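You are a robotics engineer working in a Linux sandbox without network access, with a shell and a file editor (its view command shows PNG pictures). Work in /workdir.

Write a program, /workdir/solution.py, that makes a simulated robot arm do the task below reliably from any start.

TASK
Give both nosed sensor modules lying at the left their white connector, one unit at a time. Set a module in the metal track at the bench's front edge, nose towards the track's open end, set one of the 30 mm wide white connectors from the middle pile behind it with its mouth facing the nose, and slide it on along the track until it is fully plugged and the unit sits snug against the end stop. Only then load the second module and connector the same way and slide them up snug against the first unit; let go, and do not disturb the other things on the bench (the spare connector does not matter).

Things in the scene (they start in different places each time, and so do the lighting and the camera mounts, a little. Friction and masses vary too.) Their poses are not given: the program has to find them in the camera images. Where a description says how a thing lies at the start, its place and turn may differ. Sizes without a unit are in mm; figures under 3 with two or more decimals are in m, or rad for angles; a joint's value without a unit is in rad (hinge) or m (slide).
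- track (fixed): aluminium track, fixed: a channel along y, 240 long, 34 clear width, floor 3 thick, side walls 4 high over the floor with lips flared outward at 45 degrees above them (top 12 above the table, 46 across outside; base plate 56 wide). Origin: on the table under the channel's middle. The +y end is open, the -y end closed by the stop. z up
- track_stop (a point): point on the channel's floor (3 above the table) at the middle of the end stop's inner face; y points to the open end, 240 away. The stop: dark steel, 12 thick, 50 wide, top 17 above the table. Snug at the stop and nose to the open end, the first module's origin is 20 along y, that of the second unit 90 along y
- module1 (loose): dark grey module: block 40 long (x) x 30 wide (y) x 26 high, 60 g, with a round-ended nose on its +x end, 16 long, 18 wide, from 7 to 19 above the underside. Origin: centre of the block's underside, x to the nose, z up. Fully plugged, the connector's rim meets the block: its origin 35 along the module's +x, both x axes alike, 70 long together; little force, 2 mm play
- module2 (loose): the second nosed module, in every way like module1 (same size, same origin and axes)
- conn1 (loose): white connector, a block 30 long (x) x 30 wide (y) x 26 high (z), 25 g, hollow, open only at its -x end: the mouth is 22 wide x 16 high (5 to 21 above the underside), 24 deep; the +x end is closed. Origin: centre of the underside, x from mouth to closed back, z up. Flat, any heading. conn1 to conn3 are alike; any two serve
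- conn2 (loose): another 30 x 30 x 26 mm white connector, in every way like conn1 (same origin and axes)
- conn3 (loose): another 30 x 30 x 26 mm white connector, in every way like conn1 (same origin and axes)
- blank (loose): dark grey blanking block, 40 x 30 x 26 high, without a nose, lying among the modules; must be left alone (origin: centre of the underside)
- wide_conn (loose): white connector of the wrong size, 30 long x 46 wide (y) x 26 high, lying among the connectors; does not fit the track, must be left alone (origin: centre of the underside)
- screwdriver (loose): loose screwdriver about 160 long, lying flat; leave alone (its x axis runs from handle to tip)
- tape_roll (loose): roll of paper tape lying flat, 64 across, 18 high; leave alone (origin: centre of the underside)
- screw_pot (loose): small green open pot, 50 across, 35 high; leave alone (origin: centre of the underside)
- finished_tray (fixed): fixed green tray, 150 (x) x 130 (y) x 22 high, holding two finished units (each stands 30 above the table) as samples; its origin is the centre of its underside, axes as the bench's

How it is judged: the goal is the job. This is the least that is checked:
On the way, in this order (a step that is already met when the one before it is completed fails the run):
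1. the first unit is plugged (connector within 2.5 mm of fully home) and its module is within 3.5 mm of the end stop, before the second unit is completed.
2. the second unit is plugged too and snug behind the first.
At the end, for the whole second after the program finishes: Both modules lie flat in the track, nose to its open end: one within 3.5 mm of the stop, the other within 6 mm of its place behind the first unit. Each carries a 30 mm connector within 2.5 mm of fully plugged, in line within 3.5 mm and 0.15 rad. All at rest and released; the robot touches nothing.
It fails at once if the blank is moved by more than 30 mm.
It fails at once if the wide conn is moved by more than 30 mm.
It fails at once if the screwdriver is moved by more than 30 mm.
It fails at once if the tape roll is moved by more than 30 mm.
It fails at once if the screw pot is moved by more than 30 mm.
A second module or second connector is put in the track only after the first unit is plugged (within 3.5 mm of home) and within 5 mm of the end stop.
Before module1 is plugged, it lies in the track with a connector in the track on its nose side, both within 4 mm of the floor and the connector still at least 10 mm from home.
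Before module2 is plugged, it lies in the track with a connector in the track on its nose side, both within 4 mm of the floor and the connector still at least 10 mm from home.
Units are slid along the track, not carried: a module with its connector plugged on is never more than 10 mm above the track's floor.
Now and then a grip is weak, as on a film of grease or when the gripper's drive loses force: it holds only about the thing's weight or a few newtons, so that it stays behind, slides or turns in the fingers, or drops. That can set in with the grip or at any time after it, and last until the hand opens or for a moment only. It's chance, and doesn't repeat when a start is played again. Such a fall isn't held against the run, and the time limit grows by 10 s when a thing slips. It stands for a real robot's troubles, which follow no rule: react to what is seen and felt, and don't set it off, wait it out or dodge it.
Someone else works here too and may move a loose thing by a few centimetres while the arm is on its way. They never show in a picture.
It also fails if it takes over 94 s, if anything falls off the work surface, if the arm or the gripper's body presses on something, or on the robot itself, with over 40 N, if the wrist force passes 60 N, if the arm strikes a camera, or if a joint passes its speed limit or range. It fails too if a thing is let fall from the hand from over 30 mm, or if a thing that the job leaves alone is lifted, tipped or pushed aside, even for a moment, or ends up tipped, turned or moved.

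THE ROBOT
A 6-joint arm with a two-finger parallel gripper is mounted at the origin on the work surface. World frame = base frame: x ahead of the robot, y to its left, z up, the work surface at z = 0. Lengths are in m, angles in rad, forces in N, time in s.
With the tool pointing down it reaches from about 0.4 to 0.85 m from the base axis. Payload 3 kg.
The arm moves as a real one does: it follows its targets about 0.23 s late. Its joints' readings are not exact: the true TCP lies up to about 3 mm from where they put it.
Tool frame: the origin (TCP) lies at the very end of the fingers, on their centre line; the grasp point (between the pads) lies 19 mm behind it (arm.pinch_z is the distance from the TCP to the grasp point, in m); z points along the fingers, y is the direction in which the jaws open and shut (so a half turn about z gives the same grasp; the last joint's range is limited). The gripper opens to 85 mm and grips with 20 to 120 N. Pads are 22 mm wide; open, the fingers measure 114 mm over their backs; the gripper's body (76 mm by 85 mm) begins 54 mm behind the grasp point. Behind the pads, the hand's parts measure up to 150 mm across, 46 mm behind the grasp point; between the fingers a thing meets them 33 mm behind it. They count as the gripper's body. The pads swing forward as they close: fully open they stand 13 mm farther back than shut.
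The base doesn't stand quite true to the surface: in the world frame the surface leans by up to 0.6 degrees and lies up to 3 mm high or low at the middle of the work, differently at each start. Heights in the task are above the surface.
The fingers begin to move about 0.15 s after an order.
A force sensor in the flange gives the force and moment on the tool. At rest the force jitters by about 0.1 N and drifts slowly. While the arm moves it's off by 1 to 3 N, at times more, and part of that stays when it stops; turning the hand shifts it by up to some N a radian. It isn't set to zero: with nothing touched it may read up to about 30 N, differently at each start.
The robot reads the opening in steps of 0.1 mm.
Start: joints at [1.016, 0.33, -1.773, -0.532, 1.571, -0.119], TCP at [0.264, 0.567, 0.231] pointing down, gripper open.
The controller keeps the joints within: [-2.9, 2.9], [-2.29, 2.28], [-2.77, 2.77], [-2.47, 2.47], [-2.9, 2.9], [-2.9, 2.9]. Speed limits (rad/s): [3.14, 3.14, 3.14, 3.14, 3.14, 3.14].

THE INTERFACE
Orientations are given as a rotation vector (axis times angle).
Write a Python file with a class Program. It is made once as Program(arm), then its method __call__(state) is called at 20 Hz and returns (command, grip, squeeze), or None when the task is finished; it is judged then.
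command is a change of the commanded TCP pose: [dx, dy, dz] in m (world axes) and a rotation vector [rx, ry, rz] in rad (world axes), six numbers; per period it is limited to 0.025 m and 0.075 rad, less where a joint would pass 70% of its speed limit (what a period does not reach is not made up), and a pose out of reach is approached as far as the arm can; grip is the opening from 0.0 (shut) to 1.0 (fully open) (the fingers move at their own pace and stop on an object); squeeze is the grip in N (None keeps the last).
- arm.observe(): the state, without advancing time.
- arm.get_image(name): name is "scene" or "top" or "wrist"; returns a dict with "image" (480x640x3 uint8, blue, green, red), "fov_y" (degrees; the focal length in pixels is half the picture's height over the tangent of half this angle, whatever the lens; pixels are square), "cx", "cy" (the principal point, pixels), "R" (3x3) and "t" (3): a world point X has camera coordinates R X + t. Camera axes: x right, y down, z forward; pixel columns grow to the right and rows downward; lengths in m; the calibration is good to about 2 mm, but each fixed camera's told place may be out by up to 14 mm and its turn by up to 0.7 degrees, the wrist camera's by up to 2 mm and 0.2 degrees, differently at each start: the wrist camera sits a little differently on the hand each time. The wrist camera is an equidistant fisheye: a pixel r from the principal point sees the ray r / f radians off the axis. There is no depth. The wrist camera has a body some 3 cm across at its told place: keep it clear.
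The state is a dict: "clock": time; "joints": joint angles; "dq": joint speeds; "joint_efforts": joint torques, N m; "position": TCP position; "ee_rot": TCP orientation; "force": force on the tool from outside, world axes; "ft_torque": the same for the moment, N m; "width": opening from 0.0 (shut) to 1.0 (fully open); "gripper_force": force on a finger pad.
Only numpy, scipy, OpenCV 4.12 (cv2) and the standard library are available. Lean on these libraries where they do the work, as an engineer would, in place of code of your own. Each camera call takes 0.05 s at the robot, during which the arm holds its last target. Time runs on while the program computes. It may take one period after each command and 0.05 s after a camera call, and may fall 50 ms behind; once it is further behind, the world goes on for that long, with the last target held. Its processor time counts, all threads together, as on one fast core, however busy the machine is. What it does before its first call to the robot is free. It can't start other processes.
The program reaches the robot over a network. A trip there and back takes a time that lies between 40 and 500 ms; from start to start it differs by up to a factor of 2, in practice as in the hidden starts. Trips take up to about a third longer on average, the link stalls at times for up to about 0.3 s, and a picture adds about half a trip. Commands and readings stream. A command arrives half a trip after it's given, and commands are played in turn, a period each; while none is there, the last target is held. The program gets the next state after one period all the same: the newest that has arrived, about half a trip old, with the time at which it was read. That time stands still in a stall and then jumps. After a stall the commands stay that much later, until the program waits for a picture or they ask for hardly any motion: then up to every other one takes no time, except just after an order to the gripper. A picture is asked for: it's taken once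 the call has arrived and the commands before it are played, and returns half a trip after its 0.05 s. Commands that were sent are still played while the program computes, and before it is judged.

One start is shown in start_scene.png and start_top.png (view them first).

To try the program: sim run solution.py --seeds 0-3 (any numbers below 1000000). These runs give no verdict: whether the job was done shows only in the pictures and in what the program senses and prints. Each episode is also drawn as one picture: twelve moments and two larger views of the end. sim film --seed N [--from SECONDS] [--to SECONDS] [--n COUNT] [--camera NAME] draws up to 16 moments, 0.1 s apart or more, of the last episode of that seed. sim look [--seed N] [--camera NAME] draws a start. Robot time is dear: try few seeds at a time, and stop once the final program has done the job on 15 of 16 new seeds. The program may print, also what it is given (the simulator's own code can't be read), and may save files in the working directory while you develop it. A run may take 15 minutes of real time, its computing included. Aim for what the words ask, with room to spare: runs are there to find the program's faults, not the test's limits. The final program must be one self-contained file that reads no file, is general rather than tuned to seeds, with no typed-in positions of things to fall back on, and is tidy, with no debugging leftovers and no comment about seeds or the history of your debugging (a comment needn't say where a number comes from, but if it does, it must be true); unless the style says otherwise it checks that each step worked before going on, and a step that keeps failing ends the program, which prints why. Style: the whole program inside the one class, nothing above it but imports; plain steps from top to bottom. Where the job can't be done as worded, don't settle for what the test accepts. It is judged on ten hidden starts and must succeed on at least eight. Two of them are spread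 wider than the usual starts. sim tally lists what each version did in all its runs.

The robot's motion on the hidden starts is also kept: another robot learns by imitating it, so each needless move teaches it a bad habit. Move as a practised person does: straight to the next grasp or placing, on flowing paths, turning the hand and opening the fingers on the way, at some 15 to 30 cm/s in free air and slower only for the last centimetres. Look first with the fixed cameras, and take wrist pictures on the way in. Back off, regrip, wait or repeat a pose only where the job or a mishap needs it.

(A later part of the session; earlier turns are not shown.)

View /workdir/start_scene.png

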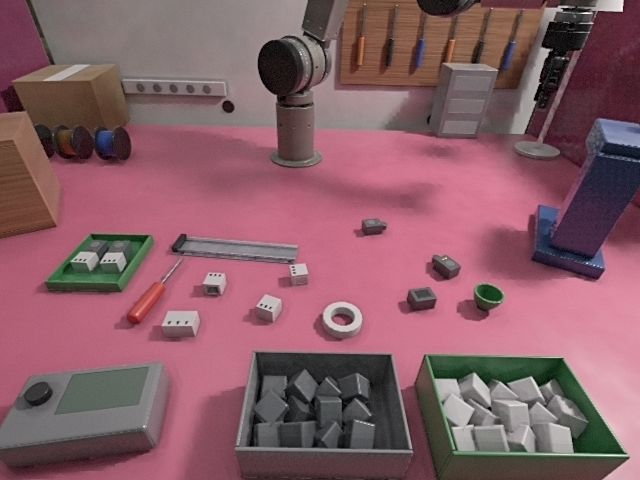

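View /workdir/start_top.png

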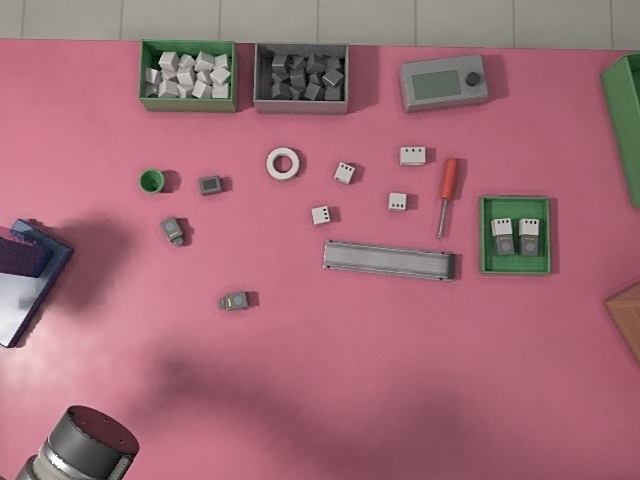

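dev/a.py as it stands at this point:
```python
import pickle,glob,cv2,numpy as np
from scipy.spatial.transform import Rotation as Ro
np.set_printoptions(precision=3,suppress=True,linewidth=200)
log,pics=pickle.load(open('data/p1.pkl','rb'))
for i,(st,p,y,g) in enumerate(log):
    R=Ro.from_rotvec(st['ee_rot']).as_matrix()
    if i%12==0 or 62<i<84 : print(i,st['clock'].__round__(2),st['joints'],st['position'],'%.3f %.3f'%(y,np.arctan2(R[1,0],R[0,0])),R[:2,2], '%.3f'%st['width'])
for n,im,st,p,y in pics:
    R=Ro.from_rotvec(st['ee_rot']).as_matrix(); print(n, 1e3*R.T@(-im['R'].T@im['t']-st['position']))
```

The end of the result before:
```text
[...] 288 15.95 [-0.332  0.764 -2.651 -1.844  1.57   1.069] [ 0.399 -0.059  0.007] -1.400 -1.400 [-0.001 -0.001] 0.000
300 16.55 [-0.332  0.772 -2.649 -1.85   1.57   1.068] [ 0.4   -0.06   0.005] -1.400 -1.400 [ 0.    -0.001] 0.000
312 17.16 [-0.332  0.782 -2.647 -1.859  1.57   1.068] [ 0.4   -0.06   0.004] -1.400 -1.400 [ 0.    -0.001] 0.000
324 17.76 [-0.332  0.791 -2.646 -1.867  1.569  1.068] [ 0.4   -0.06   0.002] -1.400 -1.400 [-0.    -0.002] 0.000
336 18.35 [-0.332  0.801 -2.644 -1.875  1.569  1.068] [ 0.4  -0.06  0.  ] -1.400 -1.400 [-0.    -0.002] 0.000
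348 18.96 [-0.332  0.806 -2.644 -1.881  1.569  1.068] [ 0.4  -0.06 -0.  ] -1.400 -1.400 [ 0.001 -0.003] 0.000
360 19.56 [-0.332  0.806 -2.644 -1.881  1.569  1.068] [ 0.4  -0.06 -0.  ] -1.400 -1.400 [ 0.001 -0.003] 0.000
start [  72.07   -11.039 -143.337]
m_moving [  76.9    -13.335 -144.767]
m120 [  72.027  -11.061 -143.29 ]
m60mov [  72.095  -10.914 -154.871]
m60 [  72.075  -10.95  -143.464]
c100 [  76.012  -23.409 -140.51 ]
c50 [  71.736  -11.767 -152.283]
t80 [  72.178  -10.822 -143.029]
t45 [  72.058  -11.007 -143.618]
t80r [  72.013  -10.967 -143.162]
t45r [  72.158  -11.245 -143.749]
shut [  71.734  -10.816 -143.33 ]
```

```bash
cd /workdir; cat > solution.py <<'E'
import cv2
import numpy as np
from scipy import fft
from scipy.spatial.transform import Rotation


class Program:
    """Sets two modules in the track and slides a connector onto each.

    Lengths are in m. A pose is a 4x4 matrix; a hand target is (x, y, z, yaw), fingers down.
    The track's frame lies on the channel floor at the end stop, x towards the open end, so a
    part lying properly in the track has the track's axes.
    The steps are generators: each `yield` is one control period.
    """

    PERIOD = 0.05
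    HEIGHT = 0.026          # of modules and connectors
    HALF_LENGTH = {"module": 0.020, "connector": 0.015}
    NOSE = 0.016
    UNIT = 0.070            # length of a plugged unit
    PLUGGED = 0.035         # module origin to connector origin
    GAP = 0.007             # room left in front of a part when it is set down
    GRIP_HEIGHT = 0.013     # fingertips over a part's underside: they stay above the track's lips
    CARRY = 0.060           # fingertip height in transit: a held part clears the pot
    HOVER = 0.050           # fingertip height for the last look
    OPENING = 0.044
    FULL_OPENING = 0.085
    SQUEEZE = 20.0          # light, so that a part slips before the stiff arm overloads
    SAG = 0.0005            # joint friction stops a descent this far short
    FAST, BRISK, SLOW = 0.28, 0.14, 0.035
    TURN_RATE = 1.35
    TRIES = 4

    class Failed(Exception):
        """The job cannot go on."""

    class Slipped(Exception):
        """The part has left the fingers."""

    def __init__(self, arm):
        cv2.setNumThreads(1)
        self.arm = arm
        self.models = self.build_models()
        self.templates = {kind: self.build_templates(kind) for kind in self.HALF_LENGTH}
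        self.state = None
        self.history = []
        self.opening = self.FULL_OPENING
        self.holding = False
        self.steps = self.job()

    def __call__(self, state):
        if self.state is None:
            self.start = self.hand_target(state)
            self.start_roll = state["joints"][5]
            self.aim = self.start.copy()
            self.sent = state["position"].copy(), Rotation.from_rotvec(state["ee_rot"])
        self.state = state
        self.history.append(state)
        try:
            next(self.steps)
        except StopIteration:
            return None
        except self.Failed as reason:
            print(f"Stopped: {reason}.")
            return None
        position, turn = self.aim[:3].copy(), Rotation.from_euler("xz", [np.pi, self.aim[3]])
        command = np.r_[position - self.sent[0], (turn * self.sent[1].inv()).as_rotvec()]
        self.sent = position, turn
        return command, self.opening / self.FULL_OPENING, self.SQUEEZE

    # ------------------------------------------------------------------ the job
#JOB
    # ------------------------------------------------------------------ poses

    @staticmethod
    def pose(x=0.0, y=0.0, z=0.0, yaw=0.0):
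        c, s = np.cos(yaw), np.sin(yaw)
        return np.array([[c, -s, 0, x], [s, c, 0, y], [0, 0, 1, z], [0, 0, 0, 1.0]])

    @staticmethod
    def heading(pose):
        return np.arctan2(pose[1, 0], pose[0, 0])

    @staticmethod
    def apply(pose, points):
        return points @ pose[:3, :3].T + pose[:3, 3]

    @staticmethod
    def hand_pose(state):
        pose = np.eye(4)
        pose[:3, :3] = Rotation.from_rotvec(state["ee_rot"]).as_matrix()
        pose[:3, 3] = state["position"]
        return pose

    def hand_target(self, state):
        return np.r_[state["position"], self.heading(self.hand_pose(state))]

    # ------------------------------------------------------------------ shapes

    @staticmethod
    def build_models():
        """Each model: points along its edges, their tangents and weights, and its solid boxes."""
        def line(a, b, step=2.0, trim=1.0):
            a, b = np.array(a, float), np.array(b, float)
            length = np.linalg.norm(b - a)
            along = np.linspace(trim, length - trim, max(2, round(length / step)))
            tangent = (b - a) / length
            return [(a + s * tangent, tangent) for s in along]

        def rectangle(x0, x1, y0, y1, z, step=2.0):
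            c = [(x0, y0, z), (x1, y0, z), (x1, y1, z), (x0, y1, z)]
            return sum((line(c[i - 1], c[i], step) for i in range(4)), [])

        def arc(x, z, radius, angles):
            return [(np.array([x + radius * np.cos(a), radius * np.sin(a), z]),
                     np.array([-np.sin(a), np.cos(a), 0])) for a in angles]

        def sides(half):
            uprights = [line((x, y, 0), (x, y, 26), 4) for x in (-half, half) for y in (-15, 15)]
            return sum(uprights, rectangle(-half, half, -15, 15, 0, 4))

        def model(face, rest, boxes):
            edges = face + rest
            return {"points": np.array([p for p, _ in edges]) * 1e-3,
                    "tangents": np.array([t for _, t in edges]),
                    "face": np.arange(len(edges)) < len(face),
                    "boxes": np.array(boxes, float).reshape(-1, 2, 3) * 1e-3}

        disc = arc(-4, 26.3, 8, np.arange(28) * np.pi / 14)
        strip = rectangle(10, 14, -8, 8, 26.3, 1.5)
        nose = (arc(27, 19, 9, np.linspace(-1.5, 1.5, 12))
                + line((21, -9, 19), (27, -9, 19)) + line((21, 9, 19), (27, 9, 19)))
        dots = sum((rectangle(5.5, 11.5, y - 2, y + 2, 26.2, 1.3) for y in (-8.25, 0, 8.25)), [])
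        plate = sum((line((-10, y, 0), (238, y, 0), 3) for y in (-28, 28)), [])
        pads = sum((line((-7, y, -13), (7, y, -13), 1) + line((-11, y, -17), (-11, y, -34), 1)
                    + line((11, y * 1.03, -13), (11, y * 1.15, -13), 0.7, 0.3)
                    for y in (-42.5, 42.5)), [])
        return {
            "module": model(rectangle(-19.7, 19.7, -14.7, 14.7, 25.8) + disc + strip, nose + sides(20),
                            [[(-20, -15, 0), (20, 15, 26)], [(20, -9, 7), (33, 9, 19)]]),
            "connector": model(rectangle(-15, 15, -15, 15, 26) + dots, sides(15),
                               [[(-15, -15, 0), (15, 15, 26)]]),
            "track": model(plate + line((240, -26, 0), (240, 26, 0)) + rectangle(-12, 0, -25, 25, 14), [],
                           [[(-12, -25, 0), (0, 25, 14)], [(0, -23, 5), (240, -18, 9)],
                            [(0, 18, 5), (240, 23, 9)]]),
            "pads": model(pads, [], []),
        }

    def build_templates(self, kind, size=160, turns=60):
        """Spectra of the top face's edge directions, 1 mm a pixel, at every heading."""
        model = self.models[kind]
        points, tangents = (model[key][model["face"]] for key in ("points", "tangents"))
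        u, v = np.meshgrid(*[2j * np.pi * fft.fftfreq(size)] * 2)
        blur = np.exp(0.5 * 0.7 ** 2 * (u ** 2 + v ** 2))
        spectra = []
        for yaw in np.arange(turns) * 2 * np.pi / turns:
            at = (points[:, 0] + 1j * points[:, 1]) * 1e3 * np.exp(1j * yaw)
            direction = -((tangents[:, 0] + 1j * tangents[:, 1]) * np.exp(1j * yaw)) ** 2
            shift_x, shift_y = np.exp(np.outer(at.real, u[0])), np.exp(np.outer(at.imag, v[:, 0]))
            spectra.append((shift_y.T * direction.conj()) @ shift_x * blur / len(points))
        return np.array(spectra, np.complex64)

    # ------------------------------------------------------------------ pictures

    def picture(self, name):
        shot = self.arm.get_image(name)
        camera = np.eye(4)
        camera[:3, :3], camera[:3, 3] = shot["R"].T, -shot["R"].T @ shot["t"]
        return {"bgr": shot["image"].astype(np.float32), "camera": camera, "fisheye": name == "wrist",
                "focal": shot["image"].shape[0] / 2 / np.tan(np.radians(shot["fov_y"] / 2)),
                "centre": np.array([shot["cx"], shot["cy"]]), "solids": []}

    def wrist_picture(self):
        """A wrist picture with the camera's mount corrected and the fingers marked as solids."""
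        picture = self.picture("wrist")
        hand = picture["camera"] @ np.linalg.inv(self.told_mount)
        picture["camera"], picture["hand"] = hand @ self.mount, hand
        y = self.state["width"] * self.FULL_OPENING / 2
        fingers = [[(-0.012, y, -0.050), (0.012, y + 0.011, 0.0)],
                   [(-0.016, y - 0.002, -0.110), (0.016, 0.075, -0.042)]]
        mirrored = [[(a[0], -b[1], a[2]), (b[0], -a[1], b[2])] for a, b in fingers]
        body = [[(-0.040, -0.040, -0.140), (0.039, 0.040, -0.103)]]
        picture["solids"] = [(hand, np.array(fingers + mirrored + body))]
        return picture

    @staticmethod
    def project(picture, points):
        camera = picture["camera"]
        q = (points - camera[:3, 3]) @ camera[:3, :3]
        if picture["fisheye"]:
            radius = np.hypot(q[..., 0], q[..., 1]) + 1e-9
            scale = np.arctan2(radius, q[..., 2]) / radius
        else:
            scale = 1 / q[..., 2]
        return picture["centre"] + picture["focal"] * scale[..., None] * q[..., :2]

    @staticmethod
    def sample(image, pixels):
        return cv2.remap(image, pixels.astype(np.float32), None, cv2.INTER_LINEAR,
                         borderMode=cv2.BORDER_REPLICATE)

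    def visible(self, picture, points, solids=()):
        """Which points lie in the picture with no solid box between them and the camera."""
        pixels = self.project(picture, points)
        seen = np.all((pixels > 4) & (pixels < np.array(picture["bgr"].shape[1::-1]) - 5), axis=-1)
        for pose, boxes in [*picture["solids"], *solids]:
            inverse = np.linalg.inv(pose)
            eye = self.apply(inverse, picture["camera"][:3, 3])
            rays = (self.apply(inverse, points) - eye + 1e-12).T
            for low, high in boxes:
                a = ((low + 5e-4 - eye) / rays.T).T
                b = ((high - 5e-4 - eye) / rays.T).T
                enter, leave = np.minimum(a, b).max(0), np.maximum(a, b).min(0)
                seen &= ~((enter < leave) & (enter < 1)).T
        return seen

    def grid(self, pose, xs, ys):
        x, y = np.meshgrid(xs, ys)
        return self.apply(pose, np.dstack([x, y, np.zeros_like(x)]))

    @staticmethod
    def redness(bgr):
        """High on the pink bench, lit or in shadow; near zero on grey and white things."""
        return (bgr[..., 2] - bgr[..., 1]) / (bgr[..., 2] + bgr[..., 1] + 10)

    def fit(self, picture, kind, guess, spread, reaches=(3.0, 2.0, 1.5)):
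        """Fits a model's edges to the picture's.

        `spread` is how far the pose may be from the guess: along, then about, its own axes.
        Returns the pose and the share of the visible main edges that the picture confirms.
        """
        model = self.models[kind]
        seen = self.visible(picture, self.apply(guess, model["points"]), [(guess, model["boxes"])])
        if (seen & model["face"]).sum() < 20:
            return guess, 0.0
        points, tangents, face = (model[key][seen] for key in ("points", "tangents", "face"))
        spread, change = np.array(spread), np.zeros(6)

        def posed(change):
            step = np.eye(4)
            step[:3, :3], step[:3, 3] = cv2.Rodrigues(change[3:])[0], change[:3]
            return guess @ step

        def pixels_at(change, points=points):
            return self.project(picture, self.apply(posed(change), points))

        for reach in reaches:
            pixels = pixels_at(change)
            along = pixels_at(change, points + 1e-4 * tangents) - pixels
            along /= np.linalg.norm(along, axis=1, keepdims=True)
            normal = along[:, ::-1] * [1, -1]
            offset, strength = self.nearest_edges(picture, pixels, along, normal, reach)
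            slopes = np.array([((pixels_at(change + 1e-5 * e) - pixels) * normal).sum(1) / 1e-5
                               for e in np.eye(6)]).T
            weight = np.clip(strength / 12, 0, 1) ** 2 * np.where(face, 1.0, 0.3)
            step, miss = np.zeros(6), offset
            for scale in np.geomspace(reach, max(0.35, reach / 5), 5):
                weighted = slopes.T * weight / (1 + (miss / scale) ** 2) ** 2
                step = np.linalg.solve(weighted @ slopes + np.diag(spread ** -2.0),
                                       weighted @ offset - change / spread ** 2)
                miss = offset - slopes @ step
            change += step
        return posed(change), np.mean(((np.abs(miss) < 0.8) & (strength > 5))[face])

    def nearest_edges(self, picture, pixels, along, normal, reach):
        """Distance along each normal to the clearest colour step within reach, and its strength."""
        offsets = np.arange(-reach - 1, reach + 1.01, 0.5)
        across = pixels[:, None] + offsets[:, None] * normal[:, None]
        profile = sum(self.sample(picture["bgr"], across + s * along[:, None]) for s in (-1, 0, 1)) / 3
        step = profile[:, 2:] - profile[:, :-2]
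        grey = step @ np.array([0.114, 0.587, 0.299], np.float32)
        size = np.sqrt(grey ** 2 + 2 * ((step - grey[..., None]) ** 2).sum(-1))
        before, here, after = size[:, :-2], size[:, 1:-1], size[:, 2:]
        offsets = offsets[2:-2]
        merit = (here >= np.maximum(before, after)) * here * np.exp(-(offsets / reach) ** 2)
        best = np.arange(len(pixels)), merit.argmax(1)
        bend = np.minimum(before[best] - 2 * here[best] + after[best], -1e-6)
        fine = np.clip(0.25 * (before[best] - after[best]) / bend, -0.25, 0.25)
        return offsets[best[1]] + fine, here[best] * (merit[best] > 0)

    def search(self, picture, kind, near):
        """All upright parts of this kind within some 55 mm of a point, as (pose, support)."""
        templates = self.templates[kind]
        turns, size = templates.shape[:2]
        steps = (np.arange(size) - size // 2) * 1e-3
        plane = self.grid(self.pose(near[0], near[1], near[2] + self.HEIGHT), steps, steps)
        view = self.sample(cv2.GaussianBlur(picture["bgr"], (0, 0), 0.6), self.project(picture, plane))
        slope = cv2.Sobel(view, cv2.CV_32F, 1, 0, scale=0.125) + 1j * cv2.Sobel(view, cv2.CV_32F, 0, 1, scale=0.125)
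        edges = (slope ** 2).mean(-1) / ((np.abs(slope) ** 2).mean(-1) + 4.0 ** 2)
        match = fft.ifft2(templates * fft.fft2(edges.astype(np.complex64))).real
        best = match.max(0)
        margin = 20
        best[:margin] = best[-margin:] = best[:, :margin] = best[:, -margin:] = 0
        found = []
        for _ in range(5):
            row, column = np.unravel_index(best.argmax(), best.shape)
            if best[row, column] < 0.2:
                break
            cv2.circle(best, (int(column), int(row)), 8, 0, -1)
            yaw = match[:, row, column].argmax() * 2 * np.pi / turns
            pose = self.pose(*plane[row, column, :2], near[2], yaw)
            if any(np.linalg.norm(pose[:2, 3] - other[:2, 3]) < 0.025 for other, _ in found):
                continue
            rise = 0.005 if picture["fisheye"] else 1e-4
            pose, support = self.fit(picture, kind, pose, [0.005, 0.005, rise, 0.003, 0.003, 0.1])
            if support > 0.55 and self.has_colours(picture, kind, pose):
                found.append((pose, support))
        return found

    def has_colours(self, picture, kind, pose):
        """Tells a module from the blank and a connector from the wide one and from other things."""
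        def colour(xs, ys):
            points = self.grid(pose @ self.pose(z=self.HEIGHT), np.array(xs) * 1e-3, np.array(ys) * 1e-3)
            return self.sample(picture["bgr"], self.project(picture, points)).mean((0, 1))

        if kind == "module":
            face, strip = colour([-15, 6], [-10, 10]), colour([12], [-4, 0, 4])
            return self.redness(face) < 0.12 and (strip[2] - strip[0]) - (face[2] - face[0]) > 0.1 * face[1]
        face = colour([-10, -5, 0], [-9, 0, 9])
        beside = [colour([-8, 0, 8], [y]) for y in (-19.5, 19.5)]
        wide = any(np.abs(side - face).max() < 0.05 * face[1] for side in beside)
        return self.redness(face) < 0.08 and not wide
E
cat > dev/vis.py <<'E'
import sys; sys.path.insert(0,'/workdir')
import numpy as np, cv2, pickle, glob, time
from solution import Program
np.set_printoptions(precision=2,suppress=True,linewidth=200)
class Arm:
    def get_image(s,n): return s.shot
def make():
    if not hasattr(Program,'job'): Program.job=lambda s:None
    a=Arm(); return Program(a),a
def overlay(P,pic,items,k=4,crop=None):
    I=cv2.resize(pic['bgr'].astype(np.uint8),None,fx=k,fy=k,interpolation=cv2.INTER_CUBIC)
    for kind,pose in items:
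        m=P.models[kind]; X=P.apply(pose,m['points']); v=P.visible(pic,X,[(pose,m['boxes'])])
        for u in P.project(pic,X[v]): cv2.circle(I,tuple(int(round(x*16)) for x in (u+.5)*k-.5),16,(0,255,0),-1,cv2.LINE_AA,4)
    if crop: x,y,w,h=crop; I=I[y*k:(y+h)*k,x*k:(x+w)*k]
    return I
def show(P,pose): return np.r_[pose[:3,3]*1e3,np.degrees(P.heading(pose))]
E
cat > dev/a.py <<'E'
from vis import *
P,a=make()
log,pics=pickle.load(open('data/p1.pkl','rb'))
a.shot=pics[0][1]; pic=P.picture('wrist'); hand=P.hand_pose(pics[0][2]); P.told_mount=P.mount=np.linalg.inv(hand)@pic['camera']
# pads on all looks
res=[];out=[]
for s in range(40):
    pic['bgr']=cv2.imread('data/look/wrist_%d.png'%s).astype(np.float32)
    p,sup=P.fit(pic,'pads',hand,[.003]*3+[1e-4,1e-4,1e-3],(8,6,3,2,1.5)); res.append(np.r_[(np.linalg.inv(hand)@p)[:3,3]*1e3,sup])
    if s<2: out.append(np.hstack([overlay(P,pic,[('pads',p)],4,c) for c in [(170,290,150,150),(420,290,150,150)]]))
res=np.array(res); print(res[:12],res.mean(0),res.std(0),res.min(0),res.max(0))
o2=[]
for n,im,st,p,y in pics[1:11]:
    a.shot=im; P.state=st; pic=P.wrist_picture()
    for kind,near in [('module',(.518,.215,0)),('module',(.4,.294,0)),('connector',(.594,.104,0)),('connector',(.67,-.04,0)),('connector',(.59,-.07,0)),('module',(.6,.24,0))]:
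        t=time.time(); r=P.search(pic,kind,near)
        for q,s in r:
            print(n,kind,show(P,q),'%.2f'%s,'%.3f'%(time.time()-t))
            if n in('m60','c50'):
                u=P.project(pic,q[:3,3]).astype(int); o2.append(overlay(P,pic,[(kind,q)],4,(max(0,u[0]-75),max(0,u[1]-75),150,150)))
cv2.imwrite('pics/a.png',np.vstack(out+[np.hstack([o2[0],o2[-1]])]))
E
python3 dev/a.py
```

View /workdir/pics/a.png

```text
[[ 0.23  0.47 -2.27  0.82]
 [ 0.63 -1.55 -2.21  0.82]
 [-0.24  0.05 -1.49  0.82]
 [ 1.36 -0.14 -2.41  0.82]
 [ 1.61 -0.15 -0.    0.82]
 [ 2.68  0.28 -1.18  0.82]
 [ 1.33  0.47 -3.25  0.82]
 [ 1.26 -0.71 -2.28  0.82]
 [ 0.66 -0.92 -2.25  0.82]
 [ 1.15  0.68 -2.24  0.82]
 [ 0.08 -1.44 -0.77  0.82]
 [-0.27  0.4  -1.26  0.82]] [ 1.03 -0.22 -1.96  0.82] [0.88 0.76 0.84 0.  ] [-0.32 -1.93 -3.39  0.8 ] [ 2.89  1.16 -0.    0.82]
m_moving module [518.34 212.91  -1.4  104.95] 0.86 0.038
m_moving module [396.33 294.7    1.58 152.12] 0.94 0.031
m120 module [518.15 213.41  -0.08 104.98] 0.88 0.035
m120 module [395.78 294.68   0.42 152.21] 0.92 0.031
m60mov module [518.16 213.01  -1.18 104.37] 0.85 0.259
m60mov module [395.99 294.83   0.56 152.33] 0.87 0.031
m60 module [518.48 213.21  -1.28 105.03] 0.85 0.030
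m60 module [396.45 295.03   1.13 152.44] 0.84 0.155
c100 module [517.03 214.3   -1.88 104.44] 0.77 0.032
c100 connector [594.65 105.64   1.25  60.69] 1.00 0.038
c50 module [516.63 215.07  -1.89 105.31] 0.75 0.035
c50 connector [594.81 105.49   0.81  60.33] 0.95 0.031
t80 connector [594.4  104.28  -1.89  60.32] 0.98 0.034
t80 connector [671.93 -37.62  -1.6    5.73] 1.00 0.038
t45 connector [594.8  104.43  -2.15  60.33] 0.96 0.034
t80r connector [677.   -36.74  -3.11   5.33] 0.93 0.046
t80r connector [594.3  -78.91  -1.01 126.46] 0.61 0.050
t45r connector [651.24 -46.51  -0.09  98.08] 0.68 0.056
t45r connector [607.69 -69.32  -1.49 125.63] 0.57 0.057
```

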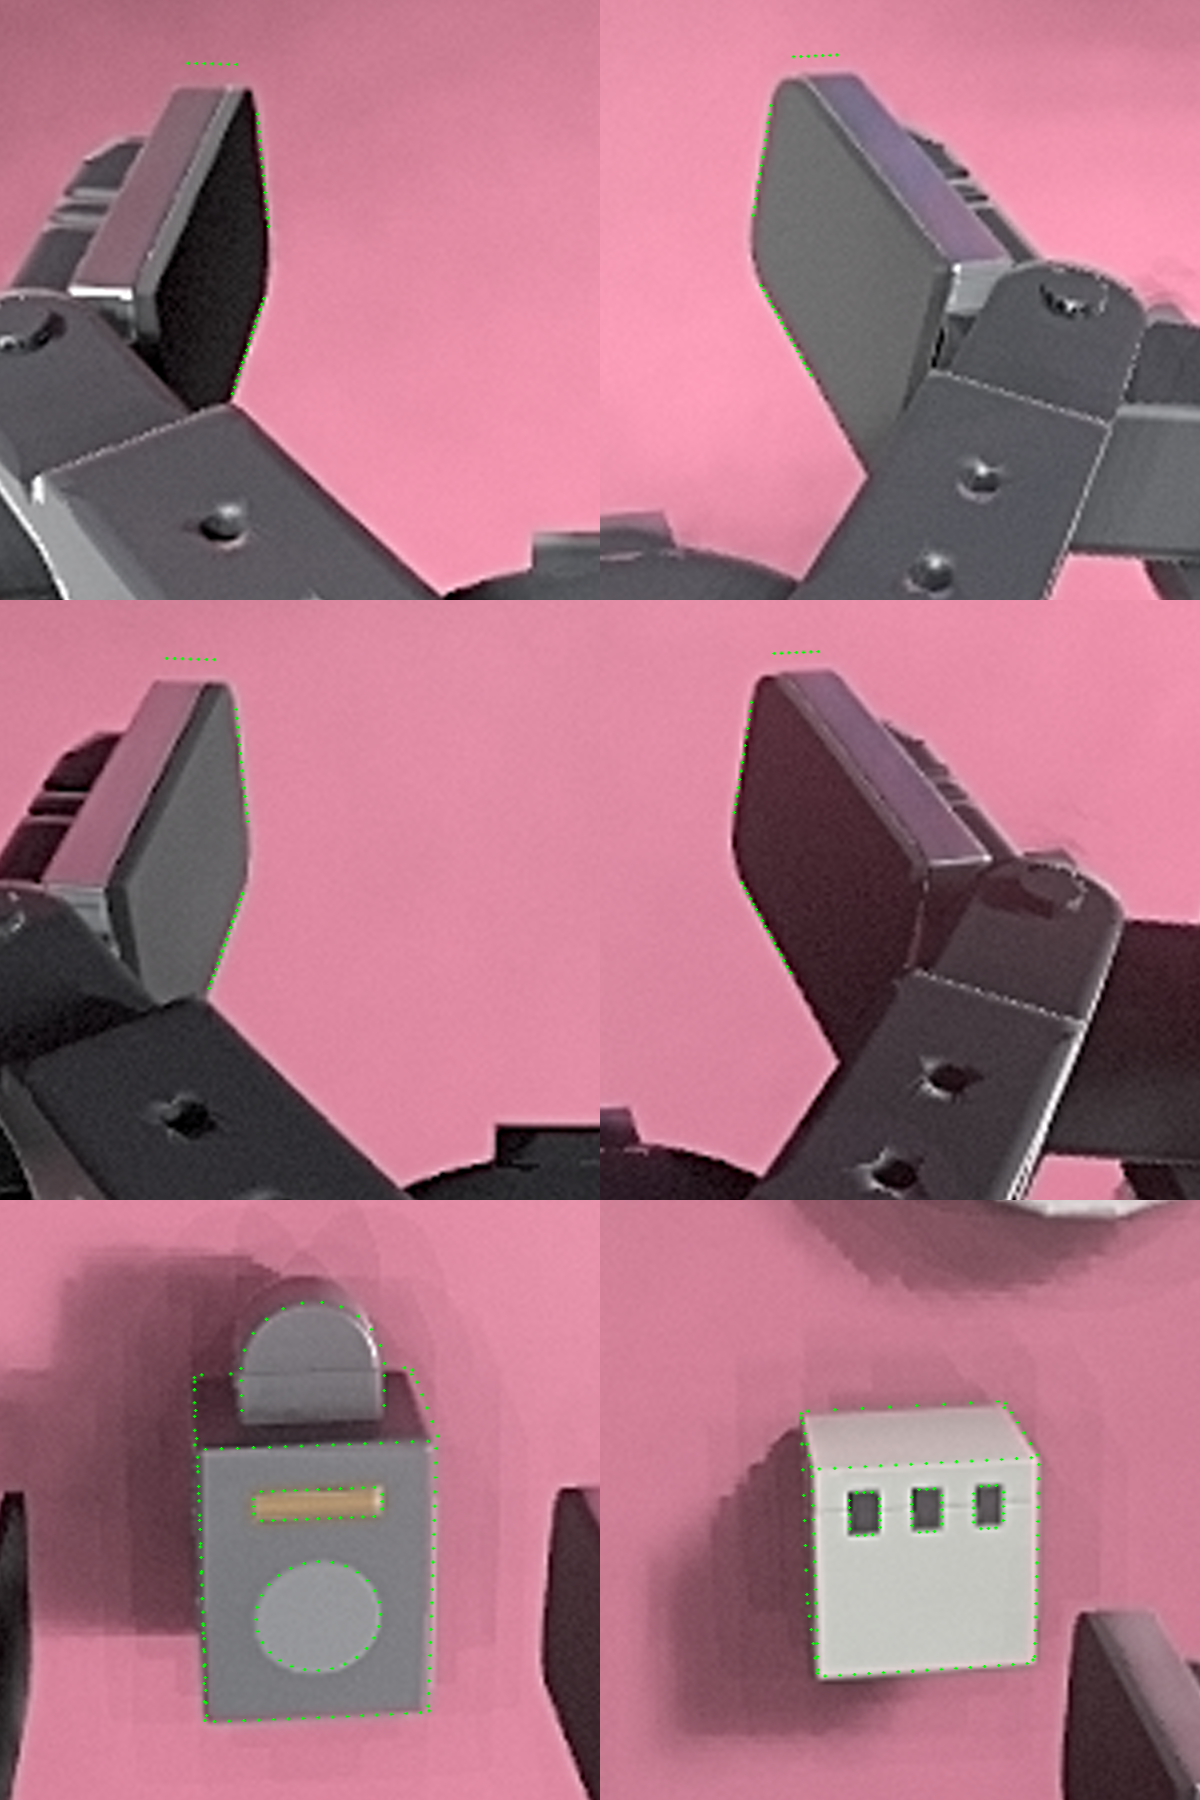

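```bash
cd /workdir; python3 - <<'E'
s=open('solution.py').read()
old=s[s.index("        pads = sum("):s.index("        return {\n            \"module\"")]
s=s.replace(old,'''        pads = sum((line((-6, y, -15), (8, y, -15), 1) + line((-10, y, -19), (-10, y, -36), 1)
                    + line((10.1, y * 1.03, -15), (10.1, y * 1.15, -15), 0.7, 0.3)
                    for y in (-42.5, 42.5)), [])
''')
job='''
    def job(self):
        self.survey_bench()
        self.calibrate_wrist_camera()
        for seat in (0.0, self.UNIT):
            module = yield from self.load_module(seat)
            yield from self.plug_connector(module, seat)
        yield from self.pause(0.3)
        print("Both units are plugged and snug.")

'''
s=s.replace("#JOB\n",job+"#STEPS\n")
s+='''
    def survey_bench(self):
        """Finds the track and the loose parts, roughly, with the top camera."""
        picture = self.picture("top")
        step = 0.002
        plane = self.grid(self.pose(z=0.015), np.arange(0.25, 0.85, step), np.arange(-0.55, 0.55, step))
        red = self.redness(self.sample(picture["bgr"], self.project(picture, plane)))
        bench = cv2.medianBlur(np.clip(red * 500, 0, 255).astype(np.uint8), 61) / 500
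        things = cv2.morphologyEx((red < 0.45 * bench).astype(np.uint8), cv2.MORPH_OPEN, np.ones((5, 5)))
        self.clutter = plane[things > 0][:, :2]
        self.track, self.track_seen = None, False
        self.parts = []
        for outline in cv2.findContours(things, cv2.RETR_EXTERNAL, cv2.CHAIN_APPROX_SIMPLE)[0]:
            (column, row), sides, angle = cv2.minAreaRect(outline)
            centre = plane[0, 0] + np.array([column, row, 0]) * step
            width, length = np.sort(sides) * step
            if 0.23 < length < 0.30 and 0.04 < width < 0.10:
                self.survey_track(picture, centre, np.radians(angle + 90 * (sides[1] > sides[0])))
            elif width > 0.02 and length < 0.14:
                for kind in self.HALF_LENGTH:
                    for pose, _ in self.search(picture, kind, (*centre[:2], 0.0)):
                        if all(np.linalg.norm(pose[:2, 3] - p["pose"][:2, 3]) > 0.02 for p in self.parts):
                            self.parts.append({"kind": kind, "pose": pose})
        if self.track is None:
            raise self.Failed("the track is not to be seen")
        for kind in self.HALF_LENGTH:
            if sum(part["kind"] == kind for part in self.parts) < 2:
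                raise self.Failed(f"fewer than two {kind}s are to be seen")

    def survey_track(self, picture, centre, yaw):
        """Takes a long blob for the track, with the end stop at its darker end."""
        def darkness(pose):
            stop = self.grid(pose @ self.pose(z=0.014), [-0.008, -0.005], [-0.01, 0.0, 0.01])
            return -self.sample(picture["bgr"], self.project(picture, stop)).mean()

        ends = [self.pose(*centre[:2], 0.003, yaw + turn) @ self.pose(-0.113) for turn in (0, np.pi)]
        pose, support = self.fit(picture, "track", max(ends, key=darkness),
                                 [0.005, 0.005, 1e-4, 1e-4, 1e-4, 0.03])
        if support > 0.5:
            self.track = pose

    def calibrate_wrist_camera(self):
        """Finds how the camera really sits on the hand from where it sees the open pads."""
        picture = self.picture("wrist")
        hand = self.hand_pose(self.state)
        pads, support = self.fit(picture, "pads", hand, [0.003] * 3 + [1e-4] * 3, (8, 6, 3, 2, 1.5))
        self.told_mount = np.linalg.inv(hand) @ picture["camera"]
        self.mount = np.linalg.inv(pads if support > 0.6 else hand) @ picture["camera"]
'''
open('solution.py','w').write(s)
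E
cat > dev/top.py <<'E'
from vis import *
P,a=make()
log,pics=pickle.load(open('data/p1.pkl','rb'))
a.shot=pics[0][1]; pic=P.picture('wrist'); hand=P.hand_pose(pics[0][2])
res=[]
for s in range(40):
    pic['bgr']=cv2.imread('data/look/wrist_%d.png'%s).astype(np.float32)
    p,sup=P.fit(pic,'pads',hand,[.003]*3+[1e-4,1e-4,1e-4],(8,6,3,2,1.5)); res.append(np.r_[(np.linalg.inv(hand)@p)[:3,3]*1e3,sup])
res=np.array(res); print(res.mean(0),res.std(0),res.min(0),res.max(0))
d=pickle.load(open(sorted(glob.glob('data/p0_*'))[1],'rb'))
out=[]
S=P.search
def srch(pic,kind,near):
    r=S(pic,kind,near); sup.extend((kind[0],round(float(s),2)) for _,s in r); return r
P.search=srch
for s in range(40):
    a.shot=dict(d['top']); a.shot['image']=cv2.imread('data/look/top_%d.png'%s); sup=[]
    t=time.process_time()
    try: P.survey_bench()
    except P.Failed as e: print(e)
    print(s,'%.2f'%(time.process_time()-t),''.join(sorted(p['kind'][0] for p in P.parts)),sorted(set(sup)),show(P,P.track) if P.track is not None else None)
    out.append(overlay(P,P.picture('top'),[(p['kind'],p['pose']) for p in P.parts]+([('track',P.track)] if P.track is not None else []),2,(80,120,400,220)))
pickle.dump(out,open('data/topout.pkl','wb'))
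E
python3 dev/top.py
```

```text
[-0.01 -0.22 -0.07  0.96] [0.88 0.76 0.83 0.03] [-1.4  -1.93 -1.55  0.89] [1.86 1.16 1.94 1.  ]
0 1.00 cccccmmmm [('c', 0.58), ('c', 0.59), ('c', 0.62), ('c', 0.64), ('c', 0.69), ('c', 0.89), ('c', 0.97), ('c', 1.0), ('m', 0.57), ('m', 0.58), ('m', 0.99), ('m', 1.0)] [ 405.28 -218.94    3.     78.41]
1 0.92 cccmmmmm [('c', 0.56), ('c', 0.57), ('c', 0.58), ('c', 0.74), ('c', 1.0), ('m', 0.56), ('m', 0.59), ('m', 0.6), ('m', 0.88), ('m', 0.99)] [ 499.46 -103.13    3.    100.66]
2 0.84 cccmmmm [('c', 0.56), ('c', 0.57), ('c', 0.7), ('c', 0.96), ('c', 0.98), ('m', 0.56), ('m', 0.57), ('m', 0.96), ('m', 0.97)] [ 423.02 -163.9     3.     78.95]
3 0.85 ccccmmmm [('c', 0.56), ('c', 0.59), ('c', 0.76), ('c', 0.89), ('c', 0.99), ('m', 0.59), ('m', 0.6), ('m', 0.97), ('m', 0.98)] [ 431.68 -266.2     3.     89.81]
4 0.87 ccmmmmm [('c', 0.7), ('c', 0.79), ('c', 0.87), ('c', 0.97), ('c', 1.0), ('m', 0.56), ('m', 0.59), ('m', 0.96)] [ 422.3  -188.68    3.     78.64]
5 0.95 cccmmmm [('c', 0.57), ('c', 0.58), ('c', 0.69), ('c', 1.0), ('m', 0.63), ('m', 0.86), ('m', 1.0)] [442.57 -97.61   3.    84.84]
6 0.90 ccmmmm [('c', 0.62), ('c', 0.94), ('c', 0.95), ('c', 0.99), ('m', 0.58), ('m', 0.59), ('m', 0.98), ('m', 0.99)] [ 446.07 -173.15    3.     85.93]
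7 0.89 cccmmmm [('c', 0.56), ('c', 0.58), ('c', 0.6), ('c', 0.76), ('c', 0.88), ('c', 1.0), ('m', 0.6), ('m', 0.61), ('m', 0.98), ('m', 0.99)] [ 462.43 -130.77    3.     81.36]
8 0.81 cccccmm [('c', 0.56), ('c', 0.57), ('c', 0.72), ('c', 0.75), ('c', 0.89), ('c', 0.94), ('c', 1.0), ('m', 0.97), ('m', 0.98)] [ 466.27 -130.6     3.     94.43]
9 1.11 ccccccmmmmm [('c', 0.56), ('c', 0.58), ('c', 0.6), ('c', 0.61), ('c', 0.63), ('c', 0.69), ('c', 0.78), ('c', 0.8), ('c', 0.98), ('c', 0.99), ('c', 1.0), ('m', 0.56), ('m', 0.6), ('m', 0.92), ('m', 0.97)] [ 445.25 -189.72    3.     95.72]
10 0.82 ccmmmmm [('c', 0.56), ('c', 0.81), ('c', 0.83), ('c', 0.93), ('c', 0.94), ('c', 0.95), ('c', 0.97), ('c', 1.0), ('m', 0.56), ('m', 0.57), ('m', 0.58), ('m', 0.59), ('m', 0.99)] [ 449.01 -131.72    3.     79.54]
11 0.90 cccmmmmm [('c', 0.58), ('c', 0.6), ('c', 0.65), ('c', 0.74), ('c', 0.96), ('c', 0.99), ('c', 1.0), ('m', 0.6), ('m', 0.61), ('m', 0.62), ('m', 0.64), ('m', 0.9), ('m', 0.94)] [ 448.12 -201.84    3.     79.02]
12 0.86 ccmmmmmm [('c', 0.56), ('c', 0.71), ('c', 0.75), ('c', 1.0), ('m', 0.57), ('m', 0.59), ('m', 0.6), ('m', 0.62), ('m', 0.63), ('m', 0.98), ('m', 0.99)] [ 472.65 -193.83    3.     81.32]
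13 0.96 cccmmmm [('c', 0.57), ('c', 0.73), ('c', 0.81), ('c', 0.89), ('c', 1.0), ('m', 0.56), ('m', 0.58), ('m', 0.98), ('m', 0.99)] [ 461.2  -174.66    3.     84.47]
14 0.90 ccccmmmm [('c', 0.56), ('c', 0.59), ('c', 0.69), ('c', 0.88), ('c', 0.89), ('c', 1.0), ('m', 0.56), ('m', 0.61), ('m', 0.95), ('m', 0.97)] [ 475.1  -165.6     3.     96.22]
15 0.93 ccmmmmmm [('c', 0.71), ('c', 0.79), ('c', 0.97), ('c', 0.99), ('c', 1.0), ('m', 0.56), ('m', 0.58), ('m', 0.6), ('m', 0.92), ('m', 0.98)] [ 489.02 -136.29    3.     78.02]
16 0.79 cccmmmmm [('c', 0.56), ('c', 0.6), ('c', 0.73), ('c', 0.89), ('c', 0.9), ('c', 0.97), ('m', 0.6), ('m', 0.68), ('m', 0.92), ('m', 0.96)] [ 471.42 -202.52    3.     87.13]
17 0.81 cccmmmmm [('c', 0.56), ('c', 0.64), ('c', 0.72), ('c', 0.91), ('c', 0.99), ('c', 1.0), ('m', 0.56), ('m', 0.64), ('m', 0.95), ('m', 0.98)] [ 462.13 -167.87    3.     85.1 ]
18 0.87 ccmmmm [('c', 0.66), ('c', 0.75), ('c', 0.99), ('c', 1.0), ('m', 0.6), ('m', 0.63), ('m', 0.9), ('m', 0.98)] [ 491.01 -106.83    3.     77.98]
19 1.03 ccccmmmmm [('c', 0.56), ('c', 0.59), ('c', 0.69), ('c', 0.95), ('c', 1.0), ('m', 0.58), ('m', 0.67), ('m', 0.95), ('m', 0.98)] [ 391.15 -193.64    3.     79.11]
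20 0.83 cccmmmmmm [('c', 0.57), ('c', 0.58), ('c', 0.75), ('c', 0.81), ('c', 0.96), ('c', 1.0), ('m', 0.56), ('m', 0.6), ('m', 0.99), ('m', 1.0)] [ 483.03 -156.38    3.     89.82]
21 0.95 cccmmmm [('c', 0.56), ('c', 0.57), ('c', 0.75), ('c', 0.77), ('c', 0.99), ('c', 1.0), ('m', 0.6), ('m', 0.63), ('m', 0.99)] [454.27 -98.95   3.    80.7 ]
22 0.84 ccccmmmm [('c', 0.57), ('c', 0.67), ('c', 0.68), ('c', 0.77), ('c', 0.94), ('c', 0.98), ('m', 0.6), ('m', 0.66), ('m', 0.98), ('m', 0.99)] [ 429.06 -315.53    3.     93.15]
23 1.03 cccccmmm [('c', 0.56), ('c', 0.57), ('c', 0.72), ('c', 0.89), ('c', 0.93), ('m', 0.57), ('m', 0.98), ('m', 0.99)] [ 424.31 -162.61    3.     79.08]
24 0.89 ccccccmmm [('c', 0.58), ('c', 0.59), ('c', 0.62), ('c', 0.76), ('c', 0.87), ('c', 0.88), ('c', 1.0), ('m', 0.62), ('m', 0.97), ('m', 0.98)] [ 440.57 -177.2     3.     87.98]
25 0.92 cccmmmmmm [('c', 0.56), ('c', 0.59), ('c', 0.72), ('c', 1.0), ('m', 0.56), ('m', 0.6), ('m', 0.91), ('m', 0.92)] [ 438.9  -257.42    3.     87.62]
26 0.85 cccmmmmm [('c', 0.56), ('c', 0.58), ('c', 0.68), ('c', 0.8), ('c', 1.0), ('m', 0.57), ('m', 0.58), ('m', 0.61), ('m', 0.95), ('m', 0.98)] [ 485.45 -198.85    3.     92.81]
27 1.11 cccccccmmmm [('c', 0.56), ('c', 0.57), ('c', 0.58), ('c', 0.62), ('c', 0.75), ('c', 0.87), ('c', 0.96), ('c', 0.97), ('m', 0.57), ('m', 0.58), ('m', 0.98)] [ 436.32 -134.31    3.     84.  ]
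28 0.88 cccmmmm [('c', 0.56), ('c', 0.71), ('c', 0.81), ('c', 0.93), ('c', 0.96), ('c', 0.97), ('m', 0.56), ('m', 0.57), ('m', 0.64), ('m', 0.97), ('m', 0.98)] [ 516.61 -108.77    3.     78.08]
29 0.98 ccccmmm [('c', 0.56), ('c', 0.58), ('c', 0.64), ('c', 0.83), ('c', 0.84), ('c', 0.88), ('c', 0.9), ('m', 0.57), ('m', 0.97)] [ 420.7  -189.51    3.     85.04]
30 1.22 cccccmmmm [('c', 0.56), ('c', 0.6), ('c', 0.61), ('c', 0.95), ('c', 1.0), ('m', 0.56), ('m', 0.57), ('m', 0.59), ('m', 0.6), ('m', 0.95), ('m', 0.97), ('m', 0.98)] [ 498.97 -155.74    3.     92.94]
31 0.93 ccccmmmm [('c', 0.56), ('c', 0.63), ('c', 0.72), ('c', 0.75), ('c', 0.93), ('c', 0.94), ('c', 1.0), ('m', 0.56), ('m', 0.57), ('m', 0.65), ('m', 0.96), ('m', 1.0)] [ 393.36 -240.57    3.     87.66]
32 0.88 ccmmmm [('c', 0.58), ('c', 0.59), ('c', 0.71), ('c', 0.98), ('c', 1.0), ('m', 0.56), ('m', 1.0)] [ 480.31 -165.54    3.     86.47]
33 0.85 cccmmmmm [('c', 0.56), ('c', 0.64), ('c', 0.75), ('c', 0.76), ('c', 0.78), ('c', 0.98), ('c', 1.0), ('m', 0.56), ('m', 0.57), ('m', 0.59), ('m', 0.6), ('m', 0.97), ('m', 0.98)] [ 429.84 -115.03    3.     82.23]
34 0.88 cccmmmm [('c', 0.59), ('c', 0.71), ('c', 0.84), ('c', 0.99), ('m', 0.56), ('m', 0.6), ('m', 0.97), ('m', 0.98)] [ 466.03 -139.93    3.     91.77]
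35 1.15 ccccccmmm [('c', 0.57), ('c', 0.58), ('c', 0.61), ('c', 0.64), ('c', 0.67), ('c', 0.99), ('c', 1.0), ('m', 0.58), ('m', 0.98), ('m', 1.0)] [ 448.47 -171.28    3.    100.41]
36 0.84 ccmmmmm [('c', 0.56), ('c', 0.61), ('c', 0.73), ('c', 0.93), ('c', 0.99), ('c', 1.0), ('m', 0.56), ('m', 0.61), ('m', 0.98), ('m', 0.99)] [ 441.95 -156.26    3.     86.49]
37 0.85 cccmmm [('c', 0.69), ('c', 0.73), ('c', 0.75), ('c', 0.97), ('c', 0.99), ('m', 0.6), ('m', 0.94), ('m', 0.97)] [ 558.16 -144.89    3.     94.97]
38 0.90 cccmmmm [('c', 0.56), ('c', 0.7), ('c', 0.78), ('c', 0.98), ('c', 1.0), ('m', 0.59), ('m', 0.61), ('m', 0.64), ('m', 0.94)] [ 481.72 -212.24    3.     91.33]
39 1.10 ccccccmmmm [('c', 0.56), ('c', 0.57), ('c', 0.64), ('c', 0.73), ('c', 0.76), ('c', 0.88), ('c', 1.0), ('m', 0.58), ('m', 0.59), ('m', 0.63), ('m', 0.97)] [496.54 -97.69   3.    85.43]
```

```bash
cd /workdir; python3 - <<'E'
s=open('solution.py').read()
s=s.replace('''        self.templates = {kind: self.build_templates(kind) for kind in self.HALF_LENGTH}
''','''        self.templates = {(camera, kind): self.build_templates(kind, pixel, size)
                          for camera, pixel, size in (("top", 0.0015, 80), ("wrist", 0.0011, 160))
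                          for kind in self.HALF_LENGTH}
''')
s=s.replace('''def build_templates(self, kind, size=160, turns=60):
        """Spectra of the top face's edge directions, 1 mm a pixel, at every heading."""''','''def build_templates(self, kind, pixel, size, turns=60):
        """The pixel size, and spectra of the top face's edge directions at every heading."""''')
s=s.replace("* 1e3 * np.exp(1j * yaw)","/ pixel * np.exp(1j * yaw)").replace("np.exp(0.5 * 0.7 ** 2 *","np.exp(0.5 * (0.0007 / pixel) ** 2 *").replace("return np.array(spectra, np.complex64)","return pixel, np.array(spectra, np.complex64)")
s=s.replace('"fisheye": name == "wrist",','"name": name,').replace('if picture["fisheye"]:','if picture["name"] == "wrist":')
a=s.index("    def search("); b=s.index("    def survey_bench")
s=s[:a]+'''    def search(self, picture, kind, near):
        """The poses of the upright parts of this kind around a point, nearest first."""
        pixel, templates = self.templates[picture["name"], kind]
        turns, size = templates.shape[:2]
        steps = (np.arange(size) - size // 2) * pixel
        plane = self.grid(self.pose(near[0], near[1], near[2] + self.HEIGHT), steps, steps)
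        view = self.sample(picture["bgr"], self.project(picture, plane))
        slope = (cv2.Sobel(view, cv2.CV_32F, 1, 0) + 1j * cv2.Sobel(view, cv2.CV_32F, 0, 1)) / 8
        edges = (slope ** 2).mean(-1) / ((np.abs(slope) ** 2).mean(-1) + 4.0 ** 2)
        match = fft.ifft2(templates * fft.fft2(edges.astype(np.complex64))).real
        inside = np.abs(steps) < steps[-1] - 0.02
        best = match.max(0) * np.outer(inside, inside)
        found = []
        for _ in range(6):
            row, column = np.unravel_index(best.argmax(), best.shape)
            if best[row, column] < 0.2:
                break
            cv2.circle(best, (int(column), int(row)), round(0.008 / pixel), 0, -1)
            yaw = match[:, row, column].argmax() * 2 * np.pi / turns
            pose = self.pose(*plane[row, column, :2], near[2], yaw)
            if self.has_marks(picture, kind, pose):
                rise = 0.005 if picture["name"] == "wrist" else 1e-4
                pose, support = self.fit(picture, kind, pose, [0.005, 0.005, rise, 0.003, 0.003, 0.1])
                if support > 0.7:
                    found.append(pose)
                    cv2.circle(best, (int(column), int(row)), round(0.024 / pixel), 0, -1)
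        return sorted(found, key=lambda pose: np.linalg.norm(pose[:2, 3] - near[:2]))

    def has_marks(self, picture, kind, pose):
        """A module has a yellow strip; a connector of the right width has three close dots."""
        def colours(xs, ys):
            points = self.grid(pose @ self.pose(z=self.HEIGHT), np.array(xs) * 1e-3, np.array(ys) * 1e-3)
            return self.sample(picture["bgr"], self.project(picture, points)).reshape(-1, 3)

        face = np.median(colours([-10, -5, 1], [-10, 0, 10]), 0)
        if self.redness(face) > 0.12:
            return False
        if kind == "module":
            strip = colours([11, 12, 13], [-4, 0, 4]).mean(0) - face
            return min(strip[1:]) - strip[0] > 0.04 * face[1]
        dots = [colours(np.arange(5.5, 12), y + np.arange(-1, 2))[:, 1].min() for y in (-8.25, 0, 8.25)]
        return max(dots) < 0.82 * face[1]

'''+s[b:]
s=s.replace("for pose, _ in self.search(picture, kind, (*centre[:2], 0.0))","for pose in self.search(picture, kind, np.r_[centre[:2], 0.0])")
open('solution.py','w').write(s)
s=open('dev/top.py').read()
s=s.replace("""S=P.search
def srch(pic,kind,near):
    r=S(pic,kind,near); sup.extend((kind[0],round(float(s),2)) for _,s in r); return r
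P.search=srch""","""S=P.fit
def srch(pic,kind,*a):
    r=S(pic,kind,*a); sup.append((kind[0],round(float(r[1]),2))); return r
P.fit=srch""").replace("sorted(set(sup))","' '.join('%s%.2f'%x for x in sorted(set(sup)))")
open('dev/top.py','w').write(s)
E
python3 dev/top.py
```

```text
[-0.01 -0.22 -0.07  0.96] [0.88 0.76 0.83 0.03] [-1.4  -1.93 -1.55  0.89] [1.86 1.16 1.94 1.  ]
0 0.21 cccmm c0.89 c0.96 c1.00 m0.62 m1.00 t0.98 [ 405.28 -218.94    3.     78.41]
1 0.25 cccmm c0.52 c1.00 m0.40 m0.41 m0.50 m0.66 m0.87 m0.99 t0.82 [ 499.46 -103.13    3.    100.66]
2 0.21 cccmm c0.53 c0.55 c0.95 c0.96 c0.98 m0.96 t0.89 [ 423.02 -163.9     3.     78.95]
3 0.19 cccmm c0.89 c0.99 m0.96 m0.98 t0.72 [ 431.68 -266.2     3.     89.81]
4 0.21 cccmm c0.87 c0.97 c1.00 m0.42 m0.96 t0.64 [ 422.3  -188.68    3.     78.64]
5 0.23 cccmm c0.40 c0.44 c0.52 c1.00 m0.41 m0.85 m0.99 t0.85 [442.57 -97.61   3.    84.84]
6 0.24 cccmm c0.46 c0.94 c0.95 c0.99 m0.50 m0.69 m0.98 m0.99 t0.88 [ 446.07 -173.15    3.     85.93]
7 0.22 cccmm c0.43 c0.47 c0.58 c0.89 c1.00 m0.98 m0.99 t0.94 [ 462.43 -130.77    3.     81.36]
8 0.20 cccmm c0.40 c0.55 c0.89 c0.94 c1.00 m0.98 t0.94 [ 466.27 -130.6     3.     94.43]
9 0.25 cccmm c0.44 c0.57 c0.98 c0.99 c1.00 m0.44 m0.63 m0.66 m0.94 m0.97 t0.76 [ 445.25 -189.72    3.     95.72]
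10 0.20 cccmm c0.95 c0.97 c1.00 m0.63 m0.99 t0.78 [ 449.01 -131.72    3.     79.54]
11 0.20 cccmm c0.44 c0.50 c0.96 c0.99 c1.00 m0.43 m0.89 m0.94 t0.81 [ 448.12 -201.84    3.     79.02]
12 0.30 cccmm c0.36 c0.44 c0.49 c1.00 m0.43 m0.46 m0.48 m0.98 m0.99 t0.78 [ 472.65 -193.83    3.     81.32]
13 0.21 cccmm c0.36 c0.89 c1.00 m0.52 m0.98 m0.99 t0.78 [ 461.2  -174.66    3.     84.47]
14 0.20 cccmm c0.88 c0.89 c1.00 m0.53 m0.61 m0.95 m0.98 t0.84 [ 475.1  -165.6     3.     96.22]
15 0.20 cccmm c0.97 c0.99 c1.00 m0.90 m0.98 t0.86 [ 489.02 -136.29    3.     78.02]
16 0.21 cccmm c0.41 c0.48 c0.54 c0.89 c0.90 c0.97 m0.64 m0.68 m0.92 m0.96 t0.88 [ 471.42 -202.52    3.     87.13]
17 0.20 cccmm c0.37 c0.39 c0.91 c0.99 c1.00 m0.95 m0.98 t0.93 [ 462.13 -167.87    3.     85.1 ]
18 0.20 cccmm c0.46 c0.99 c1.00 m0.46 m0.65 m0.89 m0.98 t0.86 [ 491.01 -106.83    3.     77.98]
19 0.24 cccmm c0.95 c0.99 c1.00 m0.95 m0.98 t0.74 [ 391.15 -193.64    3.     79.11]
20 0.20 cccmm c0.45 c0.96 c1.00 m0.61 m0.99 m1.00 t0.74 [ 483.03 -156.38    3.     89.82]
21 0.22 cccmm c0.44 c0.55 c0.99 c1.00 m0.68 m0.99 t0.94 [454.27 -98.95   3.    80.7 ]
22 0.23 cccmm c0.31 c0.92 c0.94 c0.99 m0.37 m0.45 m0.63 m0.98 m1.00 t0.93 [ 429.06 -315.53    3.     93.15]
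23 0.22 cccmm c0.29 c0.48 c0.89 c0.93 m0.38 m0.99 t0.69 [ 424.31 -162.61    3.     79.08]
24 0.19 cccmm c0.87 c0.88 c1.00 m0.96 m0.98 t0.89 [ 440.57 -177.2     3.     87.98]
25 0.22 cccmm c0.39 c0.50 c1.00 m0.52 m0.61 m0.91 m0.92 t0.67 [ 438.9  -257.42    3.     87.62]
26 0.21 cccmm c0.59 c1.00 m0.55 m0.95 m0.98 t0.78 [ 485.45 -198.85    3.     92.81]
27 0.23 cccmm c0.58 c0.87 c0.96 c0.97 m0.97 m0.98 t0.85 [ 436.32 -134.31    3.     84.  ]
28 0.20 cccmm c0.40 c0.94 c0.96 c0.97 m0.97 m0.98 t0.93 [ 516.61 -108.77    3.     78.08]
29 0.22 cccmm c0.44 c0.58 c0.83 c0.88 c0.90 m0.64 m0.96 m0.97 t0.96 [ 420.7  -189.51    3.     85.04]
30 0.26 cccmm c0.35 c0.43 c0.46 c0.47 c0.95 c1.00 m0.44 m0.96 m0.98 t0.88 [ 498.97 -155.74    3.     92.94]
31 0.21 cccmm c0.46 c0.54 c0.93 c0.94 c1.00 m0.98 m1.00 t0.10 t0.70 [ 393.36 -240.57    3.     87.66]
32 0.21 cccmm c0.36 c0.40 c0.98 c1.00 m0.66 m1.00 t0.93 [ 480.31 -165.54    3.     86.47]
33 0.19 cccmm c0.53 c0.97 c1.00 m0.97 m0.98 t0.98 [ 429.84 -115.03    3.     82.23]
34 0.20 cccmm c0.48 c0.84 c0.99 c1.00 m0.58 m0.94 m0.98 t0.79 [ 466.03 -139.93    3.     91.77]
35 0.24 cccmm c0.34 c0.46 c0.99 c1.00 m0.43 m0.67 m0.99 m1.00 t0.89 [ 448.47 -171.28    3.    100.41]
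36 0.19 cccmm c0.93 c0.99 c1.00 m0.59 m0.98 m0.99 t0.96 [ 441.95 -156.26    3.     86.49]
37 0.22 cccmm c0.39 c0.40 c0.56 c0.97 c0.99 m0.35 m0.94 m0.97 t0.90 [ 558.16 -144.89    3.     94.97]
38 0.21 cccmm c0.44 c0.98 c1.00 m0.44 m0.48 m0.94 m0.95 t0.80 [ 481.72 -212.24    3.     91.33]
39 0.22 cccmm c0.36 c0.89 c1.00 m0.97 m0.98 t0.87 [496.54 -97.69   3.    85.43]
```

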